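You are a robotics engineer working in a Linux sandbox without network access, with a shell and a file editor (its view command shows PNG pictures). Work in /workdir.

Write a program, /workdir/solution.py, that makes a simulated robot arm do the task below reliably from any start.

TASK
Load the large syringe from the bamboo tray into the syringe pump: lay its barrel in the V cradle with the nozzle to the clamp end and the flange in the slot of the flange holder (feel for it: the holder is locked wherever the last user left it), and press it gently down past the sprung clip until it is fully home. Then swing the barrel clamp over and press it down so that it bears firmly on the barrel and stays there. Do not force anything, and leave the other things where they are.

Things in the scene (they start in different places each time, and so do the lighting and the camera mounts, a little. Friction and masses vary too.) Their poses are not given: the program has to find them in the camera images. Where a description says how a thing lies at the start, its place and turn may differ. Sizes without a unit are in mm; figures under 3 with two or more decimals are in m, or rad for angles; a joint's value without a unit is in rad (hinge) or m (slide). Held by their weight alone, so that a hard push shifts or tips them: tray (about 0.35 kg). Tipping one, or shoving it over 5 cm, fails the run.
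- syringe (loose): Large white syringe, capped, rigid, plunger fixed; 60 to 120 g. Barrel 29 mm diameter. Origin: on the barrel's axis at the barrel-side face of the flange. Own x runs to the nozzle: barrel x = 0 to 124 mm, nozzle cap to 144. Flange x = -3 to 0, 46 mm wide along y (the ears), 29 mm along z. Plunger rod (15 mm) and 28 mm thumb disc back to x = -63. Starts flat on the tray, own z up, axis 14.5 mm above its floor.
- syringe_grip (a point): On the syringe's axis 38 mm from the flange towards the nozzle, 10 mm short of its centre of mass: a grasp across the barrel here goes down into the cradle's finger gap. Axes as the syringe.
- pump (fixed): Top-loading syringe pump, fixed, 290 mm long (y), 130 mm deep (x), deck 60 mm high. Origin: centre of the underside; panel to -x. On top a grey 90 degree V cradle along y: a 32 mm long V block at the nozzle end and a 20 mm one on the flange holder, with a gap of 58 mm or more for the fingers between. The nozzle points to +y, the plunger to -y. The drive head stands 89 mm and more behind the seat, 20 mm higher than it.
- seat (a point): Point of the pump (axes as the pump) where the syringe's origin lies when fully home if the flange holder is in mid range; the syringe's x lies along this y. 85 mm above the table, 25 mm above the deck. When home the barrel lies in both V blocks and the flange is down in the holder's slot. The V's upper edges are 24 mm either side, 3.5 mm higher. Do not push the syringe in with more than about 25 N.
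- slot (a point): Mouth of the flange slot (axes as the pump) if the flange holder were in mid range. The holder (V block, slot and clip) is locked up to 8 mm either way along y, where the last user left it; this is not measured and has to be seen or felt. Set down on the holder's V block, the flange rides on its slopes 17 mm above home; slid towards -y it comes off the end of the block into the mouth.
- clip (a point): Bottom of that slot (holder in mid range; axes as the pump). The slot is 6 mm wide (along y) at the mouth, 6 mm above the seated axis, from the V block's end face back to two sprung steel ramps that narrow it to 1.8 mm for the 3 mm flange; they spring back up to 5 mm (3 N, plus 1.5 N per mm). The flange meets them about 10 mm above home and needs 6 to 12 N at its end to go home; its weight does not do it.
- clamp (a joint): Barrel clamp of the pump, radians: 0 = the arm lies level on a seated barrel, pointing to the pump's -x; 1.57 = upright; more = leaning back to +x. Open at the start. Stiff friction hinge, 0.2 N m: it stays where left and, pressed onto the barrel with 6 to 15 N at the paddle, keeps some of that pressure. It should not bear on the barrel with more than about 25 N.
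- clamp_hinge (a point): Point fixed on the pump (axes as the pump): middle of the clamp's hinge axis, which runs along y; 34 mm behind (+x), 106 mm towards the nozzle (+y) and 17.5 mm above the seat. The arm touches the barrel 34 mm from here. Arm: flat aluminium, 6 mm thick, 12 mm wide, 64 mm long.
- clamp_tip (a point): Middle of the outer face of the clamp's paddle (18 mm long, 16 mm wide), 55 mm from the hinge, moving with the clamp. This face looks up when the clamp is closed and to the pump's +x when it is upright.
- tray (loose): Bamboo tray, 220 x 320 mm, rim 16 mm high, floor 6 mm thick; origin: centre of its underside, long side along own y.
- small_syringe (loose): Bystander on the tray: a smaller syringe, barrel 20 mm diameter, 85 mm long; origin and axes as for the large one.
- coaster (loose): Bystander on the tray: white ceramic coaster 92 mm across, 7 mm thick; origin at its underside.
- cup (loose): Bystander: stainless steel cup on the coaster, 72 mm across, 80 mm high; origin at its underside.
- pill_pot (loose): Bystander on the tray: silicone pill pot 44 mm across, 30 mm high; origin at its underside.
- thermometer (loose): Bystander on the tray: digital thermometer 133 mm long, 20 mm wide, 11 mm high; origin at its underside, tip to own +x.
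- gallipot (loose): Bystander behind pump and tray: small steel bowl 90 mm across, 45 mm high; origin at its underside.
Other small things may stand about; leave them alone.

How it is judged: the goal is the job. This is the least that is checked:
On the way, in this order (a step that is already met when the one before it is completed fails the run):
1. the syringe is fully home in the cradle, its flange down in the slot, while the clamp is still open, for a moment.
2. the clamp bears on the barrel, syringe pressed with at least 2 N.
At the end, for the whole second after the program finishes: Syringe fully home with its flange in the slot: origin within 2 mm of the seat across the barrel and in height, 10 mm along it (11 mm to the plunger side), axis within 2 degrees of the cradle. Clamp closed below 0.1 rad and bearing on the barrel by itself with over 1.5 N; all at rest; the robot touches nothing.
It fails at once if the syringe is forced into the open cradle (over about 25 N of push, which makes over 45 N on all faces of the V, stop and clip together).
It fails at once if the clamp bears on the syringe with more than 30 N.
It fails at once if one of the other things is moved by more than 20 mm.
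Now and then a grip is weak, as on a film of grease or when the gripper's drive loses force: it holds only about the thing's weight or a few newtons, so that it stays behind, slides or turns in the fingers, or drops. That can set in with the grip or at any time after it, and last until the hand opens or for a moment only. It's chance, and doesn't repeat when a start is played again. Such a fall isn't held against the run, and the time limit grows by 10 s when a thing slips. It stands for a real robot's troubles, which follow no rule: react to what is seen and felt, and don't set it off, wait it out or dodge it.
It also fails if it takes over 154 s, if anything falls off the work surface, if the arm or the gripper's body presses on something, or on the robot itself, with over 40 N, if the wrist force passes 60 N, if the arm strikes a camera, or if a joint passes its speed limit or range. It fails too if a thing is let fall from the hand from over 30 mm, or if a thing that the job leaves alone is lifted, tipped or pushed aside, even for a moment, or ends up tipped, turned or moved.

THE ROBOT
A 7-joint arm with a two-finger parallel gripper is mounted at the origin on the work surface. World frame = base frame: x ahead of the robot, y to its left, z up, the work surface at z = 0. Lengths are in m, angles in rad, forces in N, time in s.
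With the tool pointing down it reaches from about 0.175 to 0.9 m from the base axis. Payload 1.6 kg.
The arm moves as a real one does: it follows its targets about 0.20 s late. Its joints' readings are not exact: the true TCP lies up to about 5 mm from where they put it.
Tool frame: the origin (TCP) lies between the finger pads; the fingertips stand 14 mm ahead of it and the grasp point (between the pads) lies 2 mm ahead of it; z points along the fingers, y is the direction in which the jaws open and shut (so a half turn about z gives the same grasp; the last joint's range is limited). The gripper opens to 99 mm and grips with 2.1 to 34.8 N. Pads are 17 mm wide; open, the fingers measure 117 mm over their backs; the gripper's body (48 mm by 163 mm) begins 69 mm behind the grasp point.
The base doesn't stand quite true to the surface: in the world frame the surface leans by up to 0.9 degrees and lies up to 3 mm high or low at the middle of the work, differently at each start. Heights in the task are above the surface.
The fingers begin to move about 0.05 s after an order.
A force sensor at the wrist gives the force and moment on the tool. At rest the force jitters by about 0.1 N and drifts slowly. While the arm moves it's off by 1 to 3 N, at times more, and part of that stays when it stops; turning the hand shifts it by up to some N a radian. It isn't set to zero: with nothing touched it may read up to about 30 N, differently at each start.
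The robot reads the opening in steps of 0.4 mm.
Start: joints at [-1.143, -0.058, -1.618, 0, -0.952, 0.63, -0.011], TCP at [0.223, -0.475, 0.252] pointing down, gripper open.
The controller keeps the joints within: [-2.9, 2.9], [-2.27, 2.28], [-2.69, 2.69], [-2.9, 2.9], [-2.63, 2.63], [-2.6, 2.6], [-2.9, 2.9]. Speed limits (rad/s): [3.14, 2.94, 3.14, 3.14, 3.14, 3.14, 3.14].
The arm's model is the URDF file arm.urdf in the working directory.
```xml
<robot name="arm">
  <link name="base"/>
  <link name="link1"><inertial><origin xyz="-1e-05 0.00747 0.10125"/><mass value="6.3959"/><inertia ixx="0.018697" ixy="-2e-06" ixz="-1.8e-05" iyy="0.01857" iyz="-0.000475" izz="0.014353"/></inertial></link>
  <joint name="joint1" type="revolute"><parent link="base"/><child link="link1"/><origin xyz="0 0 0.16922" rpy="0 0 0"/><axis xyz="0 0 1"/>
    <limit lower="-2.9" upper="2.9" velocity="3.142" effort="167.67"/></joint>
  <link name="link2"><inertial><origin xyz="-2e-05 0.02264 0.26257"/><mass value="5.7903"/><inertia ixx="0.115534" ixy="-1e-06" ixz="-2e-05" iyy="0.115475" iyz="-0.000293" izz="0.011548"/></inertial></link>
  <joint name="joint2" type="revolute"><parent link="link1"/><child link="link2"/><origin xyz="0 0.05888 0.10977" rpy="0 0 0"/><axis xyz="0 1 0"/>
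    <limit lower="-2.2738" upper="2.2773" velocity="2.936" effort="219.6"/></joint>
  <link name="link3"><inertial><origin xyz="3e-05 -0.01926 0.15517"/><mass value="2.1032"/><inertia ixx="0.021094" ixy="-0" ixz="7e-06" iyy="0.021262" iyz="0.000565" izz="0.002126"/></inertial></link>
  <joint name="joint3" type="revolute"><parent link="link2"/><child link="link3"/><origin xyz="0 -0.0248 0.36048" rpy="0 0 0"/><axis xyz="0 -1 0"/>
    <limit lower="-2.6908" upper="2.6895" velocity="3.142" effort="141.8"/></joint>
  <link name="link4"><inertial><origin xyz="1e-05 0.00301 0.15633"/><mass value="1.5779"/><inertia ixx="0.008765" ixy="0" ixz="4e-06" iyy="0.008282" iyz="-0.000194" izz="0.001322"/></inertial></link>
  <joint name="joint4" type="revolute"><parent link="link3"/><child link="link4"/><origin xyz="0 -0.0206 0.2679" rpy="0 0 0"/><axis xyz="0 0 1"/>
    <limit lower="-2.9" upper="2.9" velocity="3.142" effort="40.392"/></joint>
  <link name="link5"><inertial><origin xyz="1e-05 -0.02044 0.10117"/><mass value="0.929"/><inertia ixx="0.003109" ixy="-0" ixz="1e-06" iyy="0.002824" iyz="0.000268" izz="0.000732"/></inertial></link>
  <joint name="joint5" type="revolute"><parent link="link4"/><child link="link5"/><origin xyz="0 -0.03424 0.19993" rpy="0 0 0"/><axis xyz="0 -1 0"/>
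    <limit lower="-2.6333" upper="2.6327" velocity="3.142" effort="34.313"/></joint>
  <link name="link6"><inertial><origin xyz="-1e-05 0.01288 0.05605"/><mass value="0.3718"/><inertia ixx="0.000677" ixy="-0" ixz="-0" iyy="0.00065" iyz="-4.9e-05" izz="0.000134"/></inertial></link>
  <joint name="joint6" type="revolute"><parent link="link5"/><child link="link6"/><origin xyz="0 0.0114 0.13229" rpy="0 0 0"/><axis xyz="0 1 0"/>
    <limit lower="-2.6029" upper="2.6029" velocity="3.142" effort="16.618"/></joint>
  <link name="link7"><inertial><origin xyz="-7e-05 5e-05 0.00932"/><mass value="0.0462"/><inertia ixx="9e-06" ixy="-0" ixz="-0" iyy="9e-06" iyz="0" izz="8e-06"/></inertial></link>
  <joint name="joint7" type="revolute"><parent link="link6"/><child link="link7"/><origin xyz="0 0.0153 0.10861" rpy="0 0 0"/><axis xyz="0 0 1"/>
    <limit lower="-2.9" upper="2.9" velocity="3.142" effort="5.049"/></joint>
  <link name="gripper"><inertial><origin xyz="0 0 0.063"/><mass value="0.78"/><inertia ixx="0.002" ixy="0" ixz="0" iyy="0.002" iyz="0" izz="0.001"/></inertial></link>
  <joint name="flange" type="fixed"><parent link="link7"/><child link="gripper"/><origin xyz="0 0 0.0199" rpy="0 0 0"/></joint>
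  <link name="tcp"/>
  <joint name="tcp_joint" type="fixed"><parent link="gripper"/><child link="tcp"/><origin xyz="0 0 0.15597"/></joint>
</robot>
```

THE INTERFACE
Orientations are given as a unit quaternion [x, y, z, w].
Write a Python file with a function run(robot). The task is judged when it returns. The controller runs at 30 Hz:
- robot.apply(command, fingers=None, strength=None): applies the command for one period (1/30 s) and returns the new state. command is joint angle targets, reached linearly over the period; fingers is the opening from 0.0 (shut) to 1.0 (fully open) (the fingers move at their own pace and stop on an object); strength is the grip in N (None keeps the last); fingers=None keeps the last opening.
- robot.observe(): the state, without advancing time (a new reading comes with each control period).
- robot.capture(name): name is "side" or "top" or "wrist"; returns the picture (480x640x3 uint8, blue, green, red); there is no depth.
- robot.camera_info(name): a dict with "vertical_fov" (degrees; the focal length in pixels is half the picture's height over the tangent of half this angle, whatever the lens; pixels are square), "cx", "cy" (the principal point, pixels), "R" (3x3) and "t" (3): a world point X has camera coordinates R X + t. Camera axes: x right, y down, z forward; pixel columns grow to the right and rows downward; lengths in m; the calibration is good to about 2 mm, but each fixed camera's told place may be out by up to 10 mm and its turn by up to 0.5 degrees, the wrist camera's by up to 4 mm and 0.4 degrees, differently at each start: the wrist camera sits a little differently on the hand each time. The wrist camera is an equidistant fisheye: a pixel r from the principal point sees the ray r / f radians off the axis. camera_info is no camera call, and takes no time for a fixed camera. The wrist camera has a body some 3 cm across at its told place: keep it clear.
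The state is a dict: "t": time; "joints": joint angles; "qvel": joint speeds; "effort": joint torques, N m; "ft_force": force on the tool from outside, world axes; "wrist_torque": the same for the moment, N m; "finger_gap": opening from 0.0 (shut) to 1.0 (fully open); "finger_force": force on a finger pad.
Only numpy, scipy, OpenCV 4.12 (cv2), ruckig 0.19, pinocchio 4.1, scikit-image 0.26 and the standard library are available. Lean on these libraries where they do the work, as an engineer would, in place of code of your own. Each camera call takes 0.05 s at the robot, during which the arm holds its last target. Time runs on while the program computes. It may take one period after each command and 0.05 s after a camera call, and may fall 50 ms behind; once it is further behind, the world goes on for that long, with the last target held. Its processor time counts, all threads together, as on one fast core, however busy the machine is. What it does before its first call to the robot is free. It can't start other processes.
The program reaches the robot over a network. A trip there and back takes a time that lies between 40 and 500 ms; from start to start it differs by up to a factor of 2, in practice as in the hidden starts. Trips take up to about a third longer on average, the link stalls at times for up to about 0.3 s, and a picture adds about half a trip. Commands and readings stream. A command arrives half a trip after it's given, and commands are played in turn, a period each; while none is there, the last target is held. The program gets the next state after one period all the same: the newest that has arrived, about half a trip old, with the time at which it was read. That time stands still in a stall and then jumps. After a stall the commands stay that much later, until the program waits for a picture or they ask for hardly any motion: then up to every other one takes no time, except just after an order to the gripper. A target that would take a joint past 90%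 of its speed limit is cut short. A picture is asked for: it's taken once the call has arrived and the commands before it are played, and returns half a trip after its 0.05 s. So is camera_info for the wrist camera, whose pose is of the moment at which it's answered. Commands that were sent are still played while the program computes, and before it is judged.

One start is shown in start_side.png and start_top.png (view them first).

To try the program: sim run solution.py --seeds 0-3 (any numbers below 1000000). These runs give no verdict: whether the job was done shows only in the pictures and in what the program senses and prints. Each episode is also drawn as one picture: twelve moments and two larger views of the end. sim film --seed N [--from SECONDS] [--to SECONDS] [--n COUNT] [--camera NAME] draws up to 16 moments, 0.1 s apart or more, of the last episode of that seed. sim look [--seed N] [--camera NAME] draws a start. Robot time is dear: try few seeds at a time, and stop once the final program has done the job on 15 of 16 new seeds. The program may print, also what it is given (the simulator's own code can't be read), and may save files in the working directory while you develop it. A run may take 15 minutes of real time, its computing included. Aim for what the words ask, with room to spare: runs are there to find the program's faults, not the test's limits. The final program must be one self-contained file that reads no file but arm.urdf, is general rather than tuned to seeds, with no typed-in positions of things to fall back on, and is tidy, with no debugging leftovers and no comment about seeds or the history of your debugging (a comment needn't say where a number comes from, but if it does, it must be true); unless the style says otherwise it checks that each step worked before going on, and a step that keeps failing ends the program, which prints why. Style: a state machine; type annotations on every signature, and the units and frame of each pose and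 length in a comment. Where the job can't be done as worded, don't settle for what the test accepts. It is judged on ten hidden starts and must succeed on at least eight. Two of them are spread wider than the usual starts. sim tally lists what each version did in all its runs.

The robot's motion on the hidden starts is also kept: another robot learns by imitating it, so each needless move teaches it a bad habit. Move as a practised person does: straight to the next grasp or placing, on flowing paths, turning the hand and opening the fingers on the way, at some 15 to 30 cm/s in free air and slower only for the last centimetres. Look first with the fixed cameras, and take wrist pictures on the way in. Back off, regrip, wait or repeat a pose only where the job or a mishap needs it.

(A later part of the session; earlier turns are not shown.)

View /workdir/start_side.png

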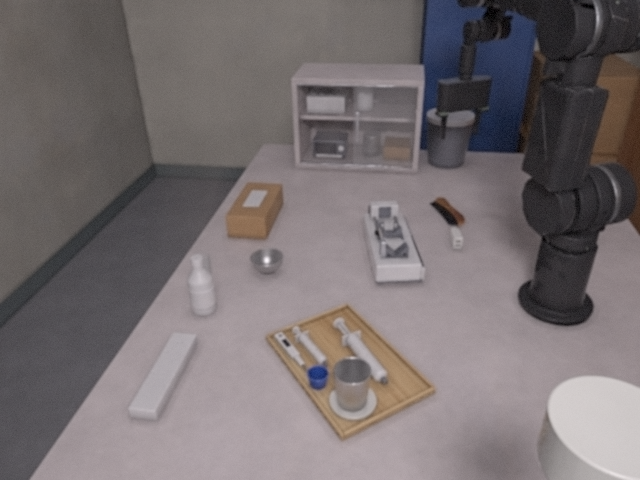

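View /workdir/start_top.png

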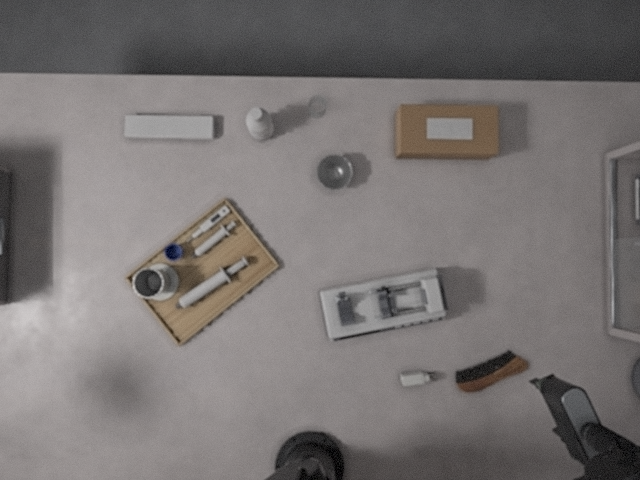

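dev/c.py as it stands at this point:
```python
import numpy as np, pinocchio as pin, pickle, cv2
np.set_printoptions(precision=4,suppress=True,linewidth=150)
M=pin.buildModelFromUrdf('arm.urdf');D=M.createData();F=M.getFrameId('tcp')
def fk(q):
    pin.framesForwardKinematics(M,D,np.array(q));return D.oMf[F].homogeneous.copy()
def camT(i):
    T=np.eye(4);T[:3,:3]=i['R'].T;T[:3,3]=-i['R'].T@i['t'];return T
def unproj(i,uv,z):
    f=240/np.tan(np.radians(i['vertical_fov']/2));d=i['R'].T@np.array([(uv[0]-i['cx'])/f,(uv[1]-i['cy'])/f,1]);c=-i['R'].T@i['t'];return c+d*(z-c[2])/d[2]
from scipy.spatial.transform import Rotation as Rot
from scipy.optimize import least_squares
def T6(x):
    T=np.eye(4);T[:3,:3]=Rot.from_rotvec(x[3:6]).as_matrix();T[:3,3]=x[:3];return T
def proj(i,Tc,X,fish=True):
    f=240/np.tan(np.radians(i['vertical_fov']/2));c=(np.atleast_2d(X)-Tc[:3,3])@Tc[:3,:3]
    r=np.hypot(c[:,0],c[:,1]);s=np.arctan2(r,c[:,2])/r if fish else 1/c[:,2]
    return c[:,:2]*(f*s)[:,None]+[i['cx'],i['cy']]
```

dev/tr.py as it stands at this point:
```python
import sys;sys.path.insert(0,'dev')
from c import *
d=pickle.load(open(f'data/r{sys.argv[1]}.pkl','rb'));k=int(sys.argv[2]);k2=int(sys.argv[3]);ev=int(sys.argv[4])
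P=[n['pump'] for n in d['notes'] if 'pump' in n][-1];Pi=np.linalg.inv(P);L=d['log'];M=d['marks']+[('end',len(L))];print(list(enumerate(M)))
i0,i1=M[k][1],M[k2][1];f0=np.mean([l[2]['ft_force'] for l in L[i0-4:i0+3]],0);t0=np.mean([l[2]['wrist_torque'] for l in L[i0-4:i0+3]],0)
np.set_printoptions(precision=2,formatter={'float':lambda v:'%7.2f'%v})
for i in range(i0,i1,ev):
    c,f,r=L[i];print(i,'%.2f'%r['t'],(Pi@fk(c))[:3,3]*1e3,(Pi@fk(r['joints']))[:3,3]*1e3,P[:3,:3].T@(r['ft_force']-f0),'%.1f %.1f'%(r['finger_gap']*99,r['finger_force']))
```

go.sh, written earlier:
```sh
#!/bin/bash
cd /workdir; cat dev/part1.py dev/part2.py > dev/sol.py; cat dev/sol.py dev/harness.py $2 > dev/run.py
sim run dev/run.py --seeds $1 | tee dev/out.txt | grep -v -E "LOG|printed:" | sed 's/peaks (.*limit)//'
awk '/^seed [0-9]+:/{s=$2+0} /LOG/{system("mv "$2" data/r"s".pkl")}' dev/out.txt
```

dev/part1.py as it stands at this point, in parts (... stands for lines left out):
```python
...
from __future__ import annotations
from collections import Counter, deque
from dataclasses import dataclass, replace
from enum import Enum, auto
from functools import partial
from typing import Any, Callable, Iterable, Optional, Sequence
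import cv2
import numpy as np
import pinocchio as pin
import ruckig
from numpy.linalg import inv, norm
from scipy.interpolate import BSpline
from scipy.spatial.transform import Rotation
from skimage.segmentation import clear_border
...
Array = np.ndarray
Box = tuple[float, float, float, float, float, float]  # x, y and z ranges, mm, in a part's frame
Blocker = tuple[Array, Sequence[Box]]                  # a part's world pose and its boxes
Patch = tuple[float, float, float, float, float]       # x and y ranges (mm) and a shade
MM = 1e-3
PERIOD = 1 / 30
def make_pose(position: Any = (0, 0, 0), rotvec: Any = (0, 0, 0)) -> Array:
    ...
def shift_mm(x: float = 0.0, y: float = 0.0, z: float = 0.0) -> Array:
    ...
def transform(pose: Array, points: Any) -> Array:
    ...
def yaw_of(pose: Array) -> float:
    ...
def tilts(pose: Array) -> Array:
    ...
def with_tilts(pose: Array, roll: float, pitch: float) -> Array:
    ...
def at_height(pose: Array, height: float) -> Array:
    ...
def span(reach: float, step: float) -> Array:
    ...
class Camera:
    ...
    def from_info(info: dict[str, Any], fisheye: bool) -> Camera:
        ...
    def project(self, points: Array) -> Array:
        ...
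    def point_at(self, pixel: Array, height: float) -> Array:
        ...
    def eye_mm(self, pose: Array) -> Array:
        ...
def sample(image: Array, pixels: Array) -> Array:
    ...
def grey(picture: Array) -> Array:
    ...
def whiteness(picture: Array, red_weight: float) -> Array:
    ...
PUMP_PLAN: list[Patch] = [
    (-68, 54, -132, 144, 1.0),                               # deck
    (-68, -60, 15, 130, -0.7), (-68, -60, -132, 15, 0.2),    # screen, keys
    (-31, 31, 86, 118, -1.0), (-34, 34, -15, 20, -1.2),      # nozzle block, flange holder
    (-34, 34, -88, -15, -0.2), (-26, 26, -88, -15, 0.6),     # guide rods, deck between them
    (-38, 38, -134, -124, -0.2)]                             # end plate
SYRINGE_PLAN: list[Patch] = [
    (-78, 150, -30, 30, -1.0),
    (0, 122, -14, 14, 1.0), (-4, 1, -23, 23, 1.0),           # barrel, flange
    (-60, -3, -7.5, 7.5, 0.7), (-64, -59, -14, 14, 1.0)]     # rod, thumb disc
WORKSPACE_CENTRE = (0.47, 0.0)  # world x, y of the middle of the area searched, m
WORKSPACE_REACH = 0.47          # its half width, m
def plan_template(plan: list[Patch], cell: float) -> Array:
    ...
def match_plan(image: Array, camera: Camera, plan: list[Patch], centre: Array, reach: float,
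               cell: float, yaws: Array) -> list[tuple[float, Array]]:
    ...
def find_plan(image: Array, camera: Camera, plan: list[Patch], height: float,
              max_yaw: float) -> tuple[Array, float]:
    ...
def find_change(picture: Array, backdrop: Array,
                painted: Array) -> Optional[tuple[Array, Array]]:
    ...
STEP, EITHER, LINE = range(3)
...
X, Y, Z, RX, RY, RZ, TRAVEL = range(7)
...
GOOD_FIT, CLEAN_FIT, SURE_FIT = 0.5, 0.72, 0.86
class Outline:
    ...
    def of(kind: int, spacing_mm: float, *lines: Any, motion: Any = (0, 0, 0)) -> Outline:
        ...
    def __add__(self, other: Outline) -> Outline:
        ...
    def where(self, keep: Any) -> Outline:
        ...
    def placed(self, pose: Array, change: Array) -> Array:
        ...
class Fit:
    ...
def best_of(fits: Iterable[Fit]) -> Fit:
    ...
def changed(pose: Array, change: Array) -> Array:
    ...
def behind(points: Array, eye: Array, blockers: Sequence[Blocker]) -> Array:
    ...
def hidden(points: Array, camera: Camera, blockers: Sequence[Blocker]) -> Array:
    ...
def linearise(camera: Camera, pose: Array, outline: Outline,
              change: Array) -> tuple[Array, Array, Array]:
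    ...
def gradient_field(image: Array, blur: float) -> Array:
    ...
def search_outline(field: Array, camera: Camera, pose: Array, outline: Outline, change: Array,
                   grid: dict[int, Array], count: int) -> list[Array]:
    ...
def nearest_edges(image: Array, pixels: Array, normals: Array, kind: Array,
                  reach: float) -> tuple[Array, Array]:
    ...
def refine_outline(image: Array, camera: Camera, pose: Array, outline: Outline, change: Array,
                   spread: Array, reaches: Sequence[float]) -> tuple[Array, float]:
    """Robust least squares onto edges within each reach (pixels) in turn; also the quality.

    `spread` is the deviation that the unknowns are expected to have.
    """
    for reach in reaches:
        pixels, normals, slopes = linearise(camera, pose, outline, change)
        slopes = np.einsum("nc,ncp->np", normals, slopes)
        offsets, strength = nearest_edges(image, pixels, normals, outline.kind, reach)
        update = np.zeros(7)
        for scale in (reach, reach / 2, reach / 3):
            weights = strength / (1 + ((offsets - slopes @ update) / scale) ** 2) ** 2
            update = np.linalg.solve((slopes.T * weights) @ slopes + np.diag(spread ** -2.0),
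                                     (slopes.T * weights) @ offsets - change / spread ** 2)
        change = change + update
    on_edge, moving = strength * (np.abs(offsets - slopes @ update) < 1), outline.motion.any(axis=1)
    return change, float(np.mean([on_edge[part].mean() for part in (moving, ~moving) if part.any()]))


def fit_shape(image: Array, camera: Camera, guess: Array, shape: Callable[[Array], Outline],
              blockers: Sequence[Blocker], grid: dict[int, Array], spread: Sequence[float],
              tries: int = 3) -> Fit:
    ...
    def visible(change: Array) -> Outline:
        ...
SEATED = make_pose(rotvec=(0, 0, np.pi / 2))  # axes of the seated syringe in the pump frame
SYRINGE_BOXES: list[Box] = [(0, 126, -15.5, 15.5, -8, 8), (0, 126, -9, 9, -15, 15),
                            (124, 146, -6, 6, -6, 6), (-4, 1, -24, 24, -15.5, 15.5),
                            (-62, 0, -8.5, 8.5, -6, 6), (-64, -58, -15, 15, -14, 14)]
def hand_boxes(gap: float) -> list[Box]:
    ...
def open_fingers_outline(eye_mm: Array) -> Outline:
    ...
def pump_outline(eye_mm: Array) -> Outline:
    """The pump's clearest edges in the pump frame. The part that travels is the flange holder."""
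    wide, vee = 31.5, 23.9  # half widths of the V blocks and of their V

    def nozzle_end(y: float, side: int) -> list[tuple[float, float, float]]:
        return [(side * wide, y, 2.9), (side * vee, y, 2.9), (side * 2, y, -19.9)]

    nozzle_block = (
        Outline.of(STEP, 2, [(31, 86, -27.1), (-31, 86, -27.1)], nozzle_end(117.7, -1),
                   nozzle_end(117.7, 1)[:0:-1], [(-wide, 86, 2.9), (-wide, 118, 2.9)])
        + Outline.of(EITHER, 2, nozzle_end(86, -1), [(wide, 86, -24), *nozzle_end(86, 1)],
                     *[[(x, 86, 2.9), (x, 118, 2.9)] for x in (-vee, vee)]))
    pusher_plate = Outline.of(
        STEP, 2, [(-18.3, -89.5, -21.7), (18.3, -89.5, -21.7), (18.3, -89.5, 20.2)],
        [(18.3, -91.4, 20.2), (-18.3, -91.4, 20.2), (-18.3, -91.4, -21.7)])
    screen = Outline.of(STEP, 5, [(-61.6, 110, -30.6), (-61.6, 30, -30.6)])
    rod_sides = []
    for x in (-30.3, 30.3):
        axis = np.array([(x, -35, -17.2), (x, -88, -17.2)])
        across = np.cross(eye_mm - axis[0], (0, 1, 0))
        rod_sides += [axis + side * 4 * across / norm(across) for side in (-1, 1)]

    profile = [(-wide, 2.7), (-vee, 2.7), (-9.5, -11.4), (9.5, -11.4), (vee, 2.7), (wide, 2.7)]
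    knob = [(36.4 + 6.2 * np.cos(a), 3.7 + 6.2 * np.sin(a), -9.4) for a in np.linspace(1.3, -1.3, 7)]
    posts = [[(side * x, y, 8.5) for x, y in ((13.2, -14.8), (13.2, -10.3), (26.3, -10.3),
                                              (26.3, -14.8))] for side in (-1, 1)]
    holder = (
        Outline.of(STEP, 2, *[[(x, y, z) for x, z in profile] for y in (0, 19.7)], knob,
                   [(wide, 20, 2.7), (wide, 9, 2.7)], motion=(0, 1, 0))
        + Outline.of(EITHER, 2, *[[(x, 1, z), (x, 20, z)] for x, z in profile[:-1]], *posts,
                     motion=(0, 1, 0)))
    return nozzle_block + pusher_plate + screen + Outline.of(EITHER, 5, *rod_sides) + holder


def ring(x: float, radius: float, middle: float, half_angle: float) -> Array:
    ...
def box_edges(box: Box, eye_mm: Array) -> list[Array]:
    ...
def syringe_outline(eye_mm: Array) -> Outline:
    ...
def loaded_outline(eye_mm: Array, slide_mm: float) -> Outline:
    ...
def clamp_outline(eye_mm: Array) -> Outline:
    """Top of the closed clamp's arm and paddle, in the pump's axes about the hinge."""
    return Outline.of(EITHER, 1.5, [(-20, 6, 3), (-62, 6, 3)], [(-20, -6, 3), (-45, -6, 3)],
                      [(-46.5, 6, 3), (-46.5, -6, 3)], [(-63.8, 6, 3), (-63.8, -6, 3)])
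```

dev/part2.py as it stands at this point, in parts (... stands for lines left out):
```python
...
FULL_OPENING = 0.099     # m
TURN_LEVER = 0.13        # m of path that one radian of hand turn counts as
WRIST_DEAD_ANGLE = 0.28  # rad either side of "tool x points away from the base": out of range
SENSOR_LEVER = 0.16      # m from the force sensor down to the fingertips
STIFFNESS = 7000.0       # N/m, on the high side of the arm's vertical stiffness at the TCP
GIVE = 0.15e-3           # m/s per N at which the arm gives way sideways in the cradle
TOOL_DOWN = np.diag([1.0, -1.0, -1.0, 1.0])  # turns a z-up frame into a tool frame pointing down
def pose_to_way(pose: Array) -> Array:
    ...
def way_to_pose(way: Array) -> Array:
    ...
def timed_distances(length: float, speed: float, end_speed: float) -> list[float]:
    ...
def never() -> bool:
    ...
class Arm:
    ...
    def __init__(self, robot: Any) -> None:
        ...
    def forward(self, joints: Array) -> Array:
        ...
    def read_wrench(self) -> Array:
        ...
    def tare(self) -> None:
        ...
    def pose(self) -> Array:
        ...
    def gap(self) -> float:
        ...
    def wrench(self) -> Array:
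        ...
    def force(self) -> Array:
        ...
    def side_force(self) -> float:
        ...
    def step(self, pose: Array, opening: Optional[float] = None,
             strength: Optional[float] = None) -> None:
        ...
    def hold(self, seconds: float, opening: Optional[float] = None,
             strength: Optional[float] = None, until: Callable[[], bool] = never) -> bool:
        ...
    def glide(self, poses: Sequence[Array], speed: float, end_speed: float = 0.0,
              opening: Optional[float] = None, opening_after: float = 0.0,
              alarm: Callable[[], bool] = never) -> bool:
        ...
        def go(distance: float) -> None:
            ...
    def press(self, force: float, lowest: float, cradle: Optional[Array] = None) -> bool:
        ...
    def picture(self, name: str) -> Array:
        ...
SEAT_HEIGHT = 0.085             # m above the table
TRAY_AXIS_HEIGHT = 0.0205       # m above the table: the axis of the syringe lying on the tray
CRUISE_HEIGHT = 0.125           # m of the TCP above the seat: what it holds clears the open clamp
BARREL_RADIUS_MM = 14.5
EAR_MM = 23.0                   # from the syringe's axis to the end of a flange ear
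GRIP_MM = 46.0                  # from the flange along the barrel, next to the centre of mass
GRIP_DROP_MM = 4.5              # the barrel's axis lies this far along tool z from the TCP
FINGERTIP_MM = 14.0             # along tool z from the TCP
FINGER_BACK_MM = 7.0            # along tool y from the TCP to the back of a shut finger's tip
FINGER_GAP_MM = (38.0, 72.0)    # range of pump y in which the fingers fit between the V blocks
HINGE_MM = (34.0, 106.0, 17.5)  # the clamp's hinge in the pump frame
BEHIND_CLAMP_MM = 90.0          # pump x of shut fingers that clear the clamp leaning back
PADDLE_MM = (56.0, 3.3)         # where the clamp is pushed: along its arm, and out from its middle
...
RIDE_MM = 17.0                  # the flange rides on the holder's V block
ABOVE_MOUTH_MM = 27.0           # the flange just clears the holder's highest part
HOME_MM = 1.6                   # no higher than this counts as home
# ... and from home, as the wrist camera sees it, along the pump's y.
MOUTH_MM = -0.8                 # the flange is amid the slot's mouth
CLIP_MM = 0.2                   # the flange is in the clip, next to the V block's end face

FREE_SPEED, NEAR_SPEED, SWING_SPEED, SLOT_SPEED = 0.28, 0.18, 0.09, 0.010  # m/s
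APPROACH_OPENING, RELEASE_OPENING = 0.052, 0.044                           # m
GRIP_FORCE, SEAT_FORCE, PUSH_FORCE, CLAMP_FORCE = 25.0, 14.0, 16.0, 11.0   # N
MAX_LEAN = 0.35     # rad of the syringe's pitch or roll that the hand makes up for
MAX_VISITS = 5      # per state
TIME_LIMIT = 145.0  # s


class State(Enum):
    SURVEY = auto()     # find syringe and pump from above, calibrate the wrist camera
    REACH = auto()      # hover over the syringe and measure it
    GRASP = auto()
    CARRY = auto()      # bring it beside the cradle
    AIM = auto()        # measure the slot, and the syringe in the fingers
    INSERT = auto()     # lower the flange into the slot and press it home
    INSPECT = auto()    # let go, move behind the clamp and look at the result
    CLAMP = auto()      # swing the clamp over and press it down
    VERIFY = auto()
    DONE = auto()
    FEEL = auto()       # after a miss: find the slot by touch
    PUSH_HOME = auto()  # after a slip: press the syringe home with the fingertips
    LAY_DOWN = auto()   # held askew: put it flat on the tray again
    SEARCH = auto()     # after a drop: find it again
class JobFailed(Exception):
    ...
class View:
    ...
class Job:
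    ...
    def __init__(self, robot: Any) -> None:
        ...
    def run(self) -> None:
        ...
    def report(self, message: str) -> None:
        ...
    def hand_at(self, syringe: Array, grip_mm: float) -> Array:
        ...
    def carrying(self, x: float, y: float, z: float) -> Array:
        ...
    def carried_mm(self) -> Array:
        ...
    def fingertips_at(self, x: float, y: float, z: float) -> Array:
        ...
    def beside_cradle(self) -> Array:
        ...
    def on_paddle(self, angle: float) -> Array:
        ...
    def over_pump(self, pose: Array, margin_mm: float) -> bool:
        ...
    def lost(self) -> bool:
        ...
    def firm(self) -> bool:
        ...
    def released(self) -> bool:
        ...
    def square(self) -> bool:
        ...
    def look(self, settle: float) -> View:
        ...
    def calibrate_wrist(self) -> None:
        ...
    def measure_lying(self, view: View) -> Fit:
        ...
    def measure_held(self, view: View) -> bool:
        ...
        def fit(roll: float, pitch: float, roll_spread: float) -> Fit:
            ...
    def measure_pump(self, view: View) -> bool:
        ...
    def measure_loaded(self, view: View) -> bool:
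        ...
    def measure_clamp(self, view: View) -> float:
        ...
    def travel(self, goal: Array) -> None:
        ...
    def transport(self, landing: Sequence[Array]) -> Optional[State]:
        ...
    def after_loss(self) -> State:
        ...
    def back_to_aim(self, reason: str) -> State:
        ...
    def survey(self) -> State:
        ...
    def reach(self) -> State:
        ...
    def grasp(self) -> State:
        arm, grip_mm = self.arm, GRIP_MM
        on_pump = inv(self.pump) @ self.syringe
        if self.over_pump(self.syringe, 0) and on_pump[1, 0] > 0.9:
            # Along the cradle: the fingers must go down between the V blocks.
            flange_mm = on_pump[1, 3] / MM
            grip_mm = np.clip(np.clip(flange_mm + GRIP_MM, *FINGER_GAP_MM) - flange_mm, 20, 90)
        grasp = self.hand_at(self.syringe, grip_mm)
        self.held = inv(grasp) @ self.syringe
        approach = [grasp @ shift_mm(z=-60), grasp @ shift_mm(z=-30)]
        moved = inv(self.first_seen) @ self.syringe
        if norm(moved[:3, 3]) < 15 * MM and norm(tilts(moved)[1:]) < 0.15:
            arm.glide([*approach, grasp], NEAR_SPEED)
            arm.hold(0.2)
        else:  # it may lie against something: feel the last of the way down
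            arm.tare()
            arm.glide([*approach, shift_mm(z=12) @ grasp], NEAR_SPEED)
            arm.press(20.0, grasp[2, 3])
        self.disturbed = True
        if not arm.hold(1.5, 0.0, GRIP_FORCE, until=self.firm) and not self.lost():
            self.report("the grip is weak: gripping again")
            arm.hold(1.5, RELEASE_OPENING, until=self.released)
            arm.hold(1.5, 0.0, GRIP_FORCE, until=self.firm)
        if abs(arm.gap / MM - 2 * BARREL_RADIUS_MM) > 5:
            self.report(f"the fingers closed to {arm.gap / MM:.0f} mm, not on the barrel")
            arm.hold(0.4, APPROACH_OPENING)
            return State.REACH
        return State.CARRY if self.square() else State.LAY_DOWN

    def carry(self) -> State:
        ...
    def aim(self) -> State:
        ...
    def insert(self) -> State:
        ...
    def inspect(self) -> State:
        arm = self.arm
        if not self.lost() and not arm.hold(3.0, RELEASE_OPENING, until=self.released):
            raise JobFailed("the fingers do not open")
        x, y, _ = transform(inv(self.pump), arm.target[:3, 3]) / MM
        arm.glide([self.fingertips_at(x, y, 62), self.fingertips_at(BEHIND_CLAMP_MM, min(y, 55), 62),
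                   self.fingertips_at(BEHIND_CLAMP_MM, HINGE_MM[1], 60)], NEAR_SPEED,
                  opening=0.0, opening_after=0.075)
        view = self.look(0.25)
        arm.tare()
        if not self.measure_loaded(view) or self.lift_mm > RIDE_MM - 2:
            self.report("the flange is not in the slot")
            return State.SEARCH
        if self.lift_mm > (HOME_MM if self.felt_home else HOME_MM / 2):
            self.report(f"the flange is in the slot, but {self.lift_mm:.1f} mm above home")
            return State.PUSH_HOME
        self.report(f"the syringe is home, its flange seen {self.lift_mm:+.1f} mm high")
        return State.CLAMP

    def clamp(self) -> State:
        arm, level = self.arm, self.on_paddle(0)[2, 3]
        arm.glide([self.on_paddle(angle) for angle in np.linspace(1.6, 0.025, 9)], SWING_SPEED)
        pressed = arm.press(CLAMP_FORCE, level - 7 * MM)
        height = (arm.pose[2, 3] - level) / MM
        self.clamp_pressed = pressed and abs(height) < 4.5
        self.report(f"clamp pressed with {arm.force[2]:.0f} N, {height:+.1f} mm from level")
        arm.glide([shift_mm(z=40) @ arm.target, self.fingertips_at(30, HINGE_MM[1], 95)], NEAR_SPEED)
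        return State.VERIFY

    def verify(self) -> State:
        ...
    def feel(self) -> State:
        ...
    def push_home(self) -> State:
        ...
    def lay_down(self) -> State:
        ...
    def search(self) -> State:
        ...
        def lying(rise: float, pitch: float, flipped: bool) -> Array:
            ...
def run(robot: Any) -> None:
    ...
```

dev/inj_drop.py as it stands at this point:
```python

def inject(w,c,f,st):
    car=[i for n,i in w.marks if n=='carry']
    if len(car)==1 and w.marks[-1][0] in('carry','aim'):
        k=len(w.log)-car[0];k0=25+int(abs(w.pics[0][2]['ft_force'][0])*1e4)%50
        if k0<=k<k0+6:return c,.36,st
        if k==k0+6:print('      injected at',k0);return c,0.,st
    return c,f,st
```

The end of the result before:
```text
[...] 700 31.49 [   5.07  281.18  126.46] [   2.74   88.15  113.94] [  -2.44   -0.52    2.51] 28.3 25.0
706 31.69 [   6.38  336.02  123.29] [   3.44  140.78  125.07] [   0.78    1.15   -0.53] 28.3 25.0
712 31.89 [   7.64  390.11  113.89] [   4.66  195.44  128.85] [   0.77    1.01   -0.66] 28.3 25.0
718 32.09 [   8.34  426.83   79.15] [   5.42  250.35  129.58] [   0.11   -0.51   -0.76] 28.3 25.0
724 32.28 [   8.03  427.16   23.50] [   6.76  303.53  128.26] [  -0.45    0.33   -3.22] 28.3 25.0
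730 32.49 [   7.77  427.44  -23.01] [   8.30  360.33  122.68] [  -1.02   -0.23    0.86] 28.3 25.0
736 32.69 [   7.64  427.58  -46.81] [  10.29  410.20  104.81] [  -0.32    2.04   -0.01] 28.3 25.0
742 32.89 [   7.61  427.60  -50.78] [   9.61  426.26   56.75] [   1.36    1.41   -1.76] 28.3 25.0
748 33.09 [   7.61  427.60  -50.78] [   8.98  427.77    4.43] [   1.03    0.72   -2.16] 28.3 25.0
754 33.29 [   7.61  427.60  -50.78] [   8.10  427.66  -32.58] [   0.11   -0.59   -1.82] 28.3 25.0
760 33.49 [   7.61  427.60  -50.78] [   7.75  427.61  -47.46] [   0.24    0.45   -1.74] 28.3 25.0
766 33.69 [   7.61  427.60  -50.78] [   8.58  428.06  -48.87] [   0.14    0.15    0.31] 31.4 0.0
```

```bash
cd /workdir && cat > dev/pk.py <<'E'
import sys;sys.path.insert(0,'dev')
from c import *
for s in sys.argv[1:]:
    d=pickle.load(open(f'data/r{s}.pkl','rb'));L=d['log'];M=d['marks']+[('end',len(L))]
    F=np.array([l[2]['ft_force'] for l in L]);n=np.linalg.norm(F-F[0],axis=1)
    print(s,[(k,a[0],round(n[a[1]:b[1]].max(),1),a[1]+int(n[a[1]:b[1]].argmax())) for k,(a,b) in enumerate(zip(M,M[1:])) if b[1]>a[1]])
E
python dev/pk.py 12 14 13 15;python dev/tr.py 14 5 7 2 | head -50
```

```text
12 [(1, 'reach', np.float64(4.1), 69), (2, 'grasp', np.float64(2.4), 141), (3, 'carry', np.float64(7.2), 186), (4, 'aim', np.float64(5.0), 255), (5, 'insert', np.float64(2.5), 300), (6, 'search', np.float64(30.0), 326), (7, 'reach', np.float64(2.4), 484), (8, 'grasp', np.float64(2.6), 525), (9, 'lay_down', np.float64(4.1), 779), (10, 'reach', np.float64(3.0), 830), (11, 'grasp', np.float64(2.5), 871), (12, 'carry', np.float64(7.1), 898), (13, 'aim', np.float64(1.9), 985), (14, 'insert', np.float64(15.3), 1166), (15, 'inspect', np.float64(17.3), 1183), (16, 'clamp', np.float64(13.2), 1387), (17, 'verify', np.float64(3.0), 1403)]
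14 [(1, 'reach', np.float64(3.8), 59), (2, 'grasp', np.float64(3.0), 170), (3, 'carry', np.float64(6.8), 189), (4, 'aim', np.float64(2.0), 252), (5, 'insert', np.float64(2.0), 296), (6, 'search', np.float64(33.9), 320), (7, 'reach', np.float64(1.5), 462), (8, 'grasp', np.float64(1.9), 505), (9, 'lay_down', np.float64(4.6), 710), (10, 'reach', np.float64(2.3), 805), (11, 'grasp', np.float64(1.8), 841), (12, 'carry', np.float64(6.9), 876), (13, 'aim', np.float64(3.2), 951), (14, 'insert', np.float64(15.7), 1118), (15, 'inspect', np.float64(20.1), 1135), (16, 'clamp', np.float64(15.7), 1335), (17, 'verify', np.float64(2.8), 1347)]
13 [(1, 'reach', np.float64(6.0), 95), (2, 'grasp', np.float64(5.1), 149), (3, 'carry', np.float64(7.3), 191), (4, 'aim', np.float64(3.6), 259), (5, 'insert', np.float64(14.4), 432), (6, 'inspect', np.float64(16.2), 445), (7, 'clamp', np.float64(13.2), 651), (8, 'verify', np.float64(2.9), 665)]
15 [(1, 'reach', np.float64(6.2), 62), (2, 'grasp', np.float64(6.6), 147), (3, 'carry', np.float64(8.6), 163), (4, 'aim', np.float64(2.9), 259), (5, 'insert', np.float64(14.1), 433), (6, 'inspect', np.float64(18.5), 450), (7, 'clamp', np.float64(14.1), 652), (8, 'verify', np.float64(2.7), 670)]
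[(0, ('survey', 0)), (1, ('reach', 0)), (2, ('grasp', 112)), (3, ('carry', 171)), (4, ('aim', 250)), (5, ('insert', 259)), (6, ('search', 301)), (7, ('reach', 434)), (8, ('grasp', 466)), (9, ('lay_down', 656)), (10, ('reach', 768)), (11, ('grasp', 807)), (12, ('carry', 865)), (13, ('aim', 944)), (14, ('insert', 953)), (15, ('inspect', 1119)), (16, ('clamp', 1192)), (17, ('verify', 1345)), (18, ('end', 1353))]
259 12.61 [ -54.02   53.39   76.45] [ -54.00   53.40   76.52] [   0.23    0.14   -0.07] 28.3 25.0
261 12.67 [ -53.57   53.34   76.31] [ -54.01   53.39   76.50] [   0.28    0.16    0.25] 28.3 25.0
263 12.74 [ -51.91   53.18   75.77] [ -54.02   53.38   76.49] [   0.33    0.33    0.07] 28.3 25.0
265 12.81 [ -48.23   52.81   74.53] [ -54.03   53.38   76.47] [   0.37    0.12    0.04] 28.3 25.0
267 12.87 [ -42.16   52.21   72.32] [ -54.03   53.38   76.47] [   0.31    0.45   -0.01] 28.3 25.0
269 12.93 [ -34.14   51.41   69.03] [ -54.03   53.38   76.47] [   0.49    0.12    0.11] 28.3 25.0
271 13.01 [ -25.08   50.50   64.63] [ -54.03   53.39   76.46] [   0.44    0.42   -0.03] 28.3 25.0
273 13.07 [ -16.02   49.60   59.09] [ -54.03   53.39   76.46] [   0.32    0.20    0.03] 28.3 25.0
275 13.13 [  -8.10   48.81   52.52] [ -54.04   53.39   76.46] [   0.51    0.15   -0.03] 28.3 25.0
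277 13.21 [  -2.39   48.24   45.41] [ -54.04   53.38   76.45] [   0.42    0.18    0.01] 28.3 25.0
279 13.28 [   0.62   47.94   38.99] [ -53.98   53.36   76.36] [   0.37    0.44    0.19] 28.3 25.0
281 13.34 [   1.66   47.84   34.55] [ -53.72   53.23   75.96] [   0.09   -0.33    0.01] 28.3 25.0
283 13.41 [   1.90   47.81   32.14] [ -52.30   52.94   75.44] [  -0.59    0.22   -0.23] 28.3 25.0
285 13.47 [   1.94   47.81   31.02] [ -48.90   52.46   74.71] [  -0.18   -0.22   -0.14] 28.3 25.0
287 13.54 [   1.94   47.81   30.33] [ -43.79   51.86   73.27] [   0.28    0.01    0.22] 28.3 25.0
289 13.61 [   1.94   47.81   29.67] [ -37.07   51.19   70.73] [   1.14   -0.35    0.21] 28.3 25.0
291 13.68 [   1.94   47.80   29.00] [ -29.27   50.51   66.88] [   0.65   -0.37    0.19] 28.3 25.0
293 13.74 [   1.95   47.80   28.33] [ -20.91   49.66   61.87] [   0.07   -1.20    0.11] 33.4 0.0
295 13.81 [   1.95   47.80   27.67] [ -13.15   48.91   55.75] [   1.43   -0.23    0.48] 34.9 0.0
297 13.88 [   1.95   47.80   27.00] [  -7.01   48.42   48.88] [  -0.26   -1.51    0.68] 35.3 0.0
299 13.94 [   1.95   47.80   26.33] [  -3.17   48.26   42.15] [   1.28    0.36    1.14] 26.7 0.0
301 14.01 [   1.95   47.80   26.02] [  -1.09   48.23   37.07] [   1.05    0.61    0.75] 11.0 0.0
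303 14.07 [   1.95   47.80   26.50] [   0.16   48.08   34.44] [   1.30    1.05    0.78] 3.1 0.0
305 14.14 [   1.94   47.78   28.31] [   0.71   48.01   32.90] [  -2.94   -0.55   10.54] 0.8 5.0
307 14.21 [   1.82   47.70   32.30] [   0.68   47.98   32.82] [  -4.27    0.55   11.09] 0.4 5.4
309 14.28 [   1.32   47.46   38.91] [   0.72   47.96   32.71] [  -4.96    1.26   14.10] 0.4 6.9
311 14.33 [  -0.04   46.86   48.07] [   0.71   47.94   32.54] [  -6.04    1.15   17.68] 0.4 8.7
313 14.41 [  -3.00   45.63   59.54] [   0.70   47.91   32.37] [  -7.34    1.57   22.34] 0.4 10.8
315 14.47 [  -8.40   43.44   72.77] [   0.70   47.88   32.26] [  -8.48    2.35   25.39] 0.4 12.3
317 14.54 [ -16.83   40.08   86.60] [   0.70   47.86   32.14] [  -9.52    2.51   29.68] 0.4 14.4
319 14.61 [ -28.03   35.67   99.60] [   0.70   47.84   32.04] [  -9.79    3.03   32.08] 0.4 15.5
321 14.68 [ -41.14   30.53  110.92] [   0.70   47.83   32.00] [  -9.87    3.03   32.89] 0.4 15.9
323 14.72 [ -55.37   24.97  120.45] [   0.70   47.83   32.01] [ -10.05    2.81   32.60] 0.4 15.8
325 14.81 [ -70.33   19.15  128.45] [   0.70   47.85   32.28] [  -7.51    2.55   18.99] 0.4 9.4
327 14.87 [ -85.78   13.15  135.20] [   0.75   47.86   33.03] [  -2.64    1.24    4.27] 0.4 2.1
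329 14.93 [-101.56    7.03  140.90] [   1.47   47.63   35.94] [  -0.05    0.10    1.37] 0.4 0.0
331 15.01 [-117.57    0.82  145.73] [  -0.23   47.63   43.41] [  -0.53   -0.15    2.30] 0.4 0.0
333 15.07 [-133.75   -5.44  149.82] [  -2.53   46.48   53.49] [   2.47   -0.69    0.65] 3.5 0.0
335 15.14 [-150.05  -11.74  153.27] [  -6.51   44.29   65.78] [   3.05   -0.79    0.87] 16.9 0.0
337 15.20 [-166.43  -18.07  156.18] [ -11.99   41.59   77.33] [   0.37    0.98    2.72] 31.8 0.0
339 15.26 [-182.88  -24.42  158.62] [ -19.46   38.23   88.85] [   0.07    1.51    2.10] 45.1 0.0
341 15.34 [-199.37  -30.79  160.63] [ -33.06   32.37  104.37] [   0.53    0.88    0.86] 50.6 0.0
343 15.41 [-215.90  -37.16  162.27] [ -45.67   26.92  115.46] [   0.79   -1.25    2.18] 51.8 0.0
345 15.47 [-232.43  -43.54  163.58] [ -59.74   21.26  124.77] [  -0.61   -1.29    1.90] 51.8 0.0
347 15.54 [-248.56  -49.76  164.56] [ -74.72   15.43  132.51] [   1.56   -2.65    1.27] 51.8 0.0
349 15.60 [-263.51  -55.52  165.25] [ -88.27   10.18  138.27] [  -0.25    0.15    2.23] 51.8 0.0
351 15.68 [-276.50  -60.52  165.67] [-106.07    3.29  144.53] [   0.56    0.28    1.15] 51.8 0.0
353 15.73 [-287.14  -64.62  165.91] [-120.11   -2.16  148.65] [  -1.34    2.12    0.42] 51.8 0.0
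355 15.81 [-295.42  -67.81  166.04] [-138.36   -9.23  153.14] [  -0.45    3.93    0.24] 51.8 0.0
Exception ignored on flushing sys.stdout:
BrokenPipeError: [Errno 32] Broken pipe
```

```bash
cd /workdir && cat > dev/cl.py <<'E'
import sys;sys.path.insert(0,'dev')
from sol import *;import pickle,glob
R=[]
for f in sorted(glob.glob('data/r[0-9]*.pkl')):
    d=pickle.load(open(f,'rb'))
    for x in d.get('fits',[]):
        if x['shape']=='clamp_outline':R.append((f,d['pics'][x['pic']][1],x))
def mk(a,b,z,w=6):
    return lambda e:Outline.of(EITHER,1.5,[(-20,6,3),(-62,6,3)],[(-20,-6,3),(-45,-6,3)],[(a,w,z),(a,-w,z)],[(b,w,z),(b,-w,z)])
for a,b,z in[(-46.5,-63.8,3),(-46,-64,3.3),(-47,-65,3),(-47,-65,3.3),(-47.5,-65.5,3),(-48,-66,3)]:
    o=[]
    for f,im,x in R:
        r=fit_shape(grey(im),Camera(**x['cam']),x['guess'],mk(a,b,z),x['bl'],x['grid'],x['spread'],2);D=inv(x['guess'])@r.pose
        o.append((tilts(D)[1],r.quality,D[0,3]/MM))
    o=np.array(o);print(a,b,z,o[:,0].round(3),o[:,1].round(2),o[:,2].mean().round(2))
print([r[0] for r in R])
T=[]
for f,im,x in R[-6:]:
    c=Camera(**x['cam']);p=c.project(transform(x['guess'],mk(-46.5,-63.8,3)(0).points));m=p.mean(0).astype(int);t=cv2.resize(im[m[1]-50:m[1]+50,m[0]-50:m[0]+50],None,fx=5,fy=5,interpolation=cv2.INTER_CUBIC)
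    for q in p:cv2.circle(t,tuple(((q-m+50.5)*5).astype(int).tolist()),1,(0,0,255),-1)
    T.append(t)
cv2.imwrite('dev/m.png',np.vstack([np.hstack(T[:3]),np.hstack(T[3:])]))
E
python dev/cl.py
```

View /workdir/dev/m.png

```text
-46.5 -63.8 3 [ 0.017  0.001  0.056  0.048  0.054  0.047 -0.035 -0.056  0.042  0.039
  0.009  0.005  0.046] [0.74 0.72 0.82 0.8  0.88 0.86 0.7  0.7  0.85 0.79 0.88 0.87 0.81] 0.42
-46 -64 3.3 [ 0.001 -0.012  0.048  0.039  0.048  0.036 -0.044 -0.06   0.023  0.03
 -0.005 -0.002  0.028] [0.74 0.73 0.82 0.82 0.88 0.86 0.73 0.73 0.82 0.74 0.89 0.88 0.73] 0.5
-47 -65 3 [-0.041 -0.044  0.085  0.079  0.006  0.084  0.042  0.032  0.082  0.066
 -0.027 -0.025  0.088] [0.76 0.72 0.82 0.8  0.77 0.85 0.83 0.78 0.75 0.76 0.87 0.86 0.8 ] 0.0
-47 -65 3.3 [-0.044 -0.049  0.084  0.078  0.003  0.083  0.04   0.029  0.079  0.066
 -0.03  -0.027  0.086] [0.76 0.72 0.82 0.8  0.69 0.85 0.85 0.72 0.77 0.76 0.88 0.87 0.8 ] 0.04
-47.5 -65.5 3 [ 0.061  0.054  0.081  0.075  0.073  0.08   0.019 -0.077  0.075  0.063
 -0.048 -0.045  0.083] [0.77 0.82 0.83 0.8  0.78 0.83 0.85 0.73 0.75 0.75 0.82 0.84 0.82] 0.04
-48 -66 3 [ 0.054 -0.029  0.078  0.07   0.07   0.074  0.001 -0.082  0.07   0.058
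 -0.008 -0.014  0.078] [0.83 0.72 0.83 0.77 0.86 0.85 0.73 0.73 0.77 0.73 0.87 0.85 0.78] 0.18
['data/r10.pkl', 'data/r11.pkl', 'data/r12.pkl', 'data/r13.pkl', 'data/r14.pkl', 'data/r15.pkl', 'data/r3.pkl', 'data/r4.pkl', 'data/r5.pkl', 'data/r6.pkl', 'data/r7.pkl', 'data/r8.pkl', 'data/r9.pkl']
```

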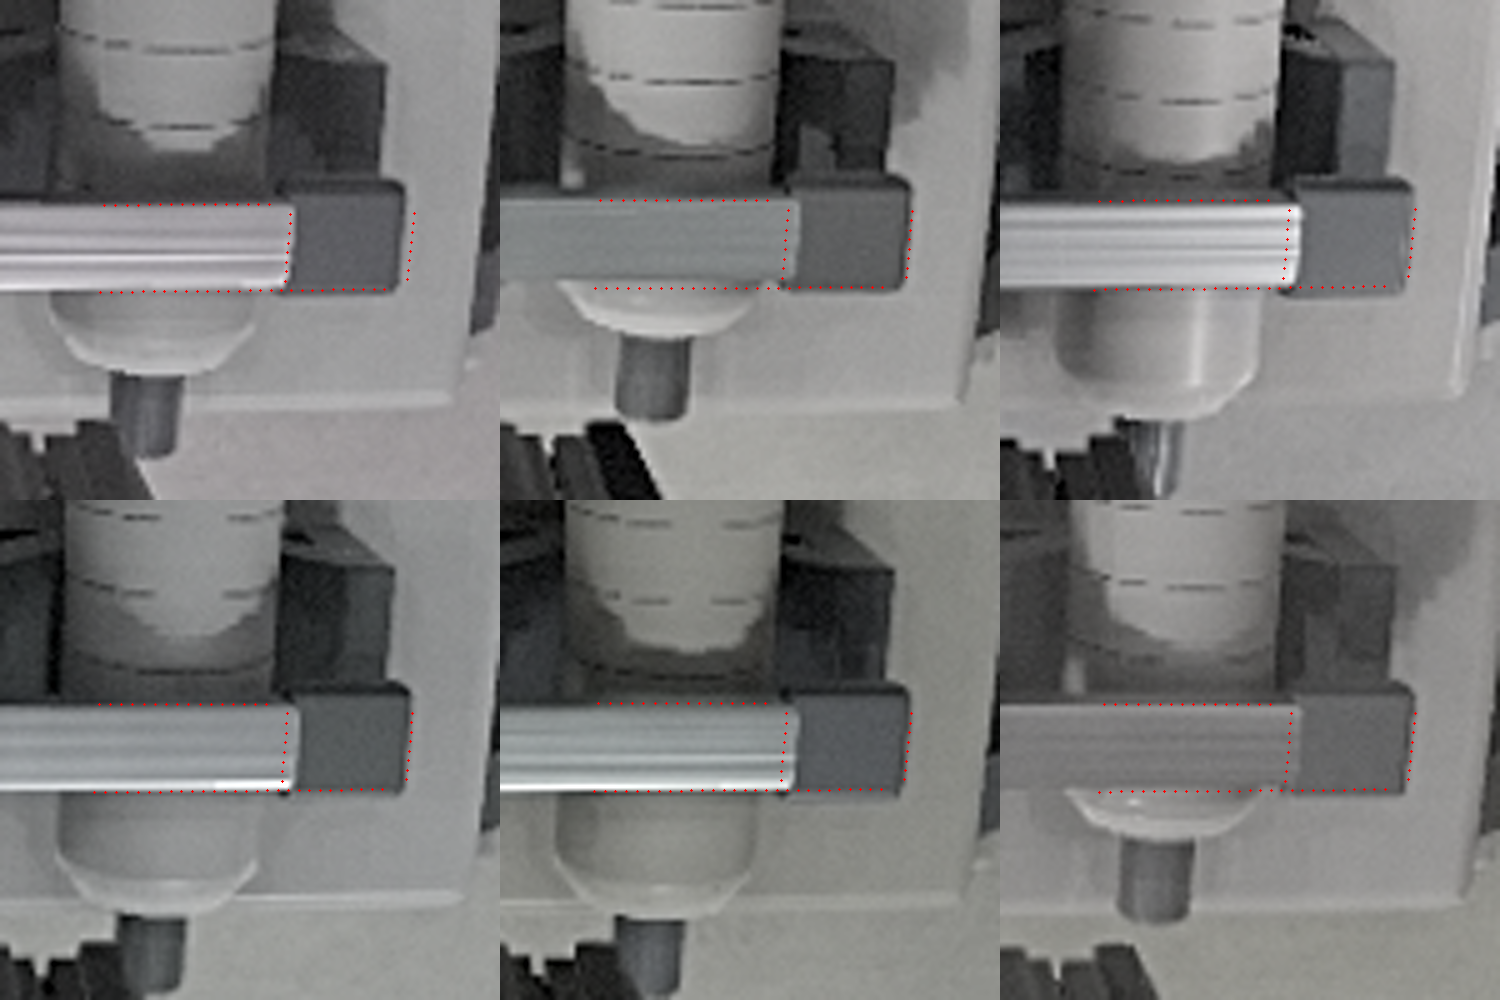

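```bash
cd /workdir && sed -i 's/^for a,b,z in\[.*/for a,b,z in[(-47.8,-63.4,3),(-48,-63.5,3),(-47.6,-63.2,3),(-48,-63.8,3)]:/' dev/cl.py && python dev/cl.py
```

```text
-47.8 -63.4 3 [ 0.017  0.02   0.059  0.051  0.058  0.05  -0.011 -0.022  0.041  0.045
  0.009  0.01   0.048] [0.85 0.97 0.93 0.92 0.99 0.98 0.83 0.83 0.93 0.86 1.   1.   0.93] 0.11
-48 -63.5 3 [ 0.018  0.017  0.058  0.049  0.056  0.05  -0.011 -0.022  0.038  0.045
  0.01   0.013  0.048] [0.85 0.95 0.95 0.9  1.   0.98 0.83 0.85 0.95 0.88 1.   1.   0.93] 0.23
-47.6 -63.2 3 [ 0.024  0.026  0.06   0.057  0.059  0.054 -0.007 -0.017  0.046  0.049
  0.012  0.013  0.051] [0.9  0.97 0.95 0.93 1.   0.98 0.83 0.83 0.88 0.89 1.   1.   0.93] -0.01
-48 -63.8 3 [-0.001 -0.01   0.048  0.036  0.049  0.033 -0.033 -0.042  0.02   0.038
 -0.002 -0.002  0.03 ] [0.85 0.85 0.95 0.92 0.99 0.98 0.83 0.85 0.83 0.86 1.   1.   0.85] 0.17
['data/r10.pkl', 'data/r11.pkl', 'data/r12.pkl', 'data/r13.pkl', 'data/r14.pkl', 'data/r15.pkl', 'data/r3.pkl', 'data/r4.pkl', 'data/r5.pkl', 'data/r6.pkl', 'data/r7.pkl', 'data/r8.pkl', 'data/r9.pkl']
```

```bash
cd /workdir && cat > /tmp/e.py <<'E'
import sys;sys.path.insert(0,'dev')
def rep(p,*pairs):
    s=open(p).read()
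    for a,b in pairs:
        assert a in s,a
        s=s.replace(a,b)
    open(p,'w').write(s)
rep('dev/part1.py',('[(-46.5, 6, 3), (-46.5, -6, 3)]','[(-48, 6, 3), (-48, -6, 3)]'),
("    return change, float(np.mean([on_edge[part].mean() for part in (moving, ~moving) if part.any()]))",
 "    shares = [on_edge[part].mean() for part in (moving, ~moving) if part.any()]\n    return change, float(np.mean(shares))"),
("    knob = [(36.4 + 6.2 * np.cos(a), 3.7 + 6.2 * np.sin(a), -9.4) for a in np.linspace(1.3, -1.3, 7)]",
 "    knob = [(36.4 + 6.2 * np.cos(angle), 3.7 + 6.2 * np.sin(angle), -9.4)\n            for angle in np.linspace(1.3, -1.3, 7)]"))
rep('dev/part2.py',
("""        arm.glide([self.fingertips_at(x, y, 62), self.fingertips_at(BEHIND_CLAMP_MM, min(y, 55), 62),
""","""        arm.glide([self.fingertips_at(x, y, 62),
                   self.fingertips_at(BEHIND_CLAMP_MM, min(y, 55), 62),
"""),
("""        arm.glide([shift_mm(z=40) @ arm.target, self.fingertips_at(30, HINGE_MM[1], 95)], NEAR_SPEED)
""","""        arm.glide([shift_mm(z=40) @ arm.target, self.fingertips_at(30, HINGE_MM[1], 95)],
                  NEAR_SPEED)
"""),
("hold(1.5, 0.0, GRIP_FORCE","hold(1.5, GRIP_OPENING, GRIP_FORCE"),
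("MAX_LEAN = 0.35 ","GRIP_OPENING = 0.021  # m: not shut, or the fingers would land on top of a syringe they drop\nMAX_LEAN = 0.35 "),
("""MAX_LEAN = 0.35     # rad of the syringe's pitch or roll that the hand makes up for
MAX_VISITS = 5      # per state
TIME_LIMIT = 145.0  # s""","""MAX_LEAN = 0.35       # rad of the syringe's pitch or roll that the hand makes up for
MAX_VISITS = 5        # per state
TIME_LIMIT = 145.0    # s"""))
E
python /tmp/e.py; sed -i 's/return c,0\.,st/return c,.021\/.099,st/' dev/inj_aim.py; cat dev/inj_drop.py; dev/go.sh 14 dev/inj_aim.py | grep -v "fit search"; python dev/pk.py 14
```

```text

def inject(w,c,f,st):
    car=[i for n,i in w.marks if n=='carry']
    if len(car)==1 and w.marks[-1][0] in('carry','aim'):
        k=len(w.log)-car[0];k0=25+int(abs(w.pics[0][2]['ft_force'][0])*1e4)%50
        if k0<=k<k0+6:return c,.36,st
        if k==k0+6:print('      injected at',k0);return c,0.,st
    return c,f,st
seed 14: ran (58.06 s, 2.14 s of it while the program computed)
  : {'wrist_N': 20.89, 'joint_speed': 0.28}
          fit survey open_fingers q 0.81 [ 1.4 -1.   2.7] [-0.1  0.   0. ] 0.0 0.03s
          fit reach syringe q 0.91 [-9.4  1.1 -3.7] [0.2 0.4 0. ] 0.0 0.07s
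          fit aim syringe q 0.81 [-0.1  0.6  1.5] [-0.6  0.3 -0.1] 0.0 0.04s
          fit aim pump q 0.86 [-0.8  5.7  0.6] [-0.4 -0.5  1.2] 4.0 0.19s
          injected at 16
     14.0 s  the syringe slipped out of the fingers
          fit reach syringe q 0.71 [-0.2  1.3  0.7] [18.4  0.2 -0.2] 0.0 0.13s
          fit reach syringe q 0.87 [-0.3  0.8  0.5] [18.3  0.5  0. ] 0.0 0.16s
          fit reach syringe q 0.93 [-0.3  1.8  2.4] [ 3.5 -0.   0.5] 0.0 0.15s
          fit aim syringe q 0.86 [-0.   0.5 -1. ] [-1.5  0.2 -0. ] 0.0 0.05s
          fit aim pump q 0.84 [ 0.  -0.2  0.1] [0.1 0.1 0. ] 4.1 0.10s
     46.9 s  pressed with 13 N, +0.2 mm from where home was seen
          fit inspect loaded q 0.77 [-1.6  1.8 -0.5] [-0.  -0.  -0.1] -0.5 0.07s
     50.2 s  the syringe is home, its flange seen -0.5 mm high
     54.3 s  clamp pressed with 10 N, -0.1 mm from level
          fit verify loaded q 0.67 [ 1.5 -1.3 -0.2] [ 0.  -0.1  0.1] 0.7 0.07s
          fit verify clamp q 0.99 [ 0.4  0.4 -0.1] [-0.   2.8 -0.1] 0.0 0.02s
     56.4 s  done: flange +0.7 mm from home, clamp at 0.05 rad
          states survey reach grasp carry aim insert search reach grasp lay_down reach grasp carry aim insert inspect clamp verify
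seed 14 drawn, picture: /workdir/pics/film_41_14.png
1 run
14 [(1, 'reach', np.float64(3.8), 91), (2, 'grasp', np.float64(4.6), 171), (3, 'carry', np.float64(7.2), 188), (4, 'aim', np.float64(2.5), 257), (5, 'insert', np.float64(2.5), 298), (6, 'search', np.float64(15.5), 321), (7, 'reach', np.float64(2.0), 463), (8, 'grasp', np.float64(2.0), 503), (9, 'lay_down', np.float64(4.9), 721), (10, 'reach', np.float64(2.8), 799), (11, 'grasp', np.float64(4.6), 865), (12, 'carry', np.float64(6.9), 871), (13, 'aim', np.float64(3.0), 948), (14, 'insert', np.float64(14.1), 1118), (15, 'inspect', np.float64(21.0), 1135), (16, 'clamp', np.float64(15.6), 1333), (17, 'verify', np.float64(2.5), 1349)]
```

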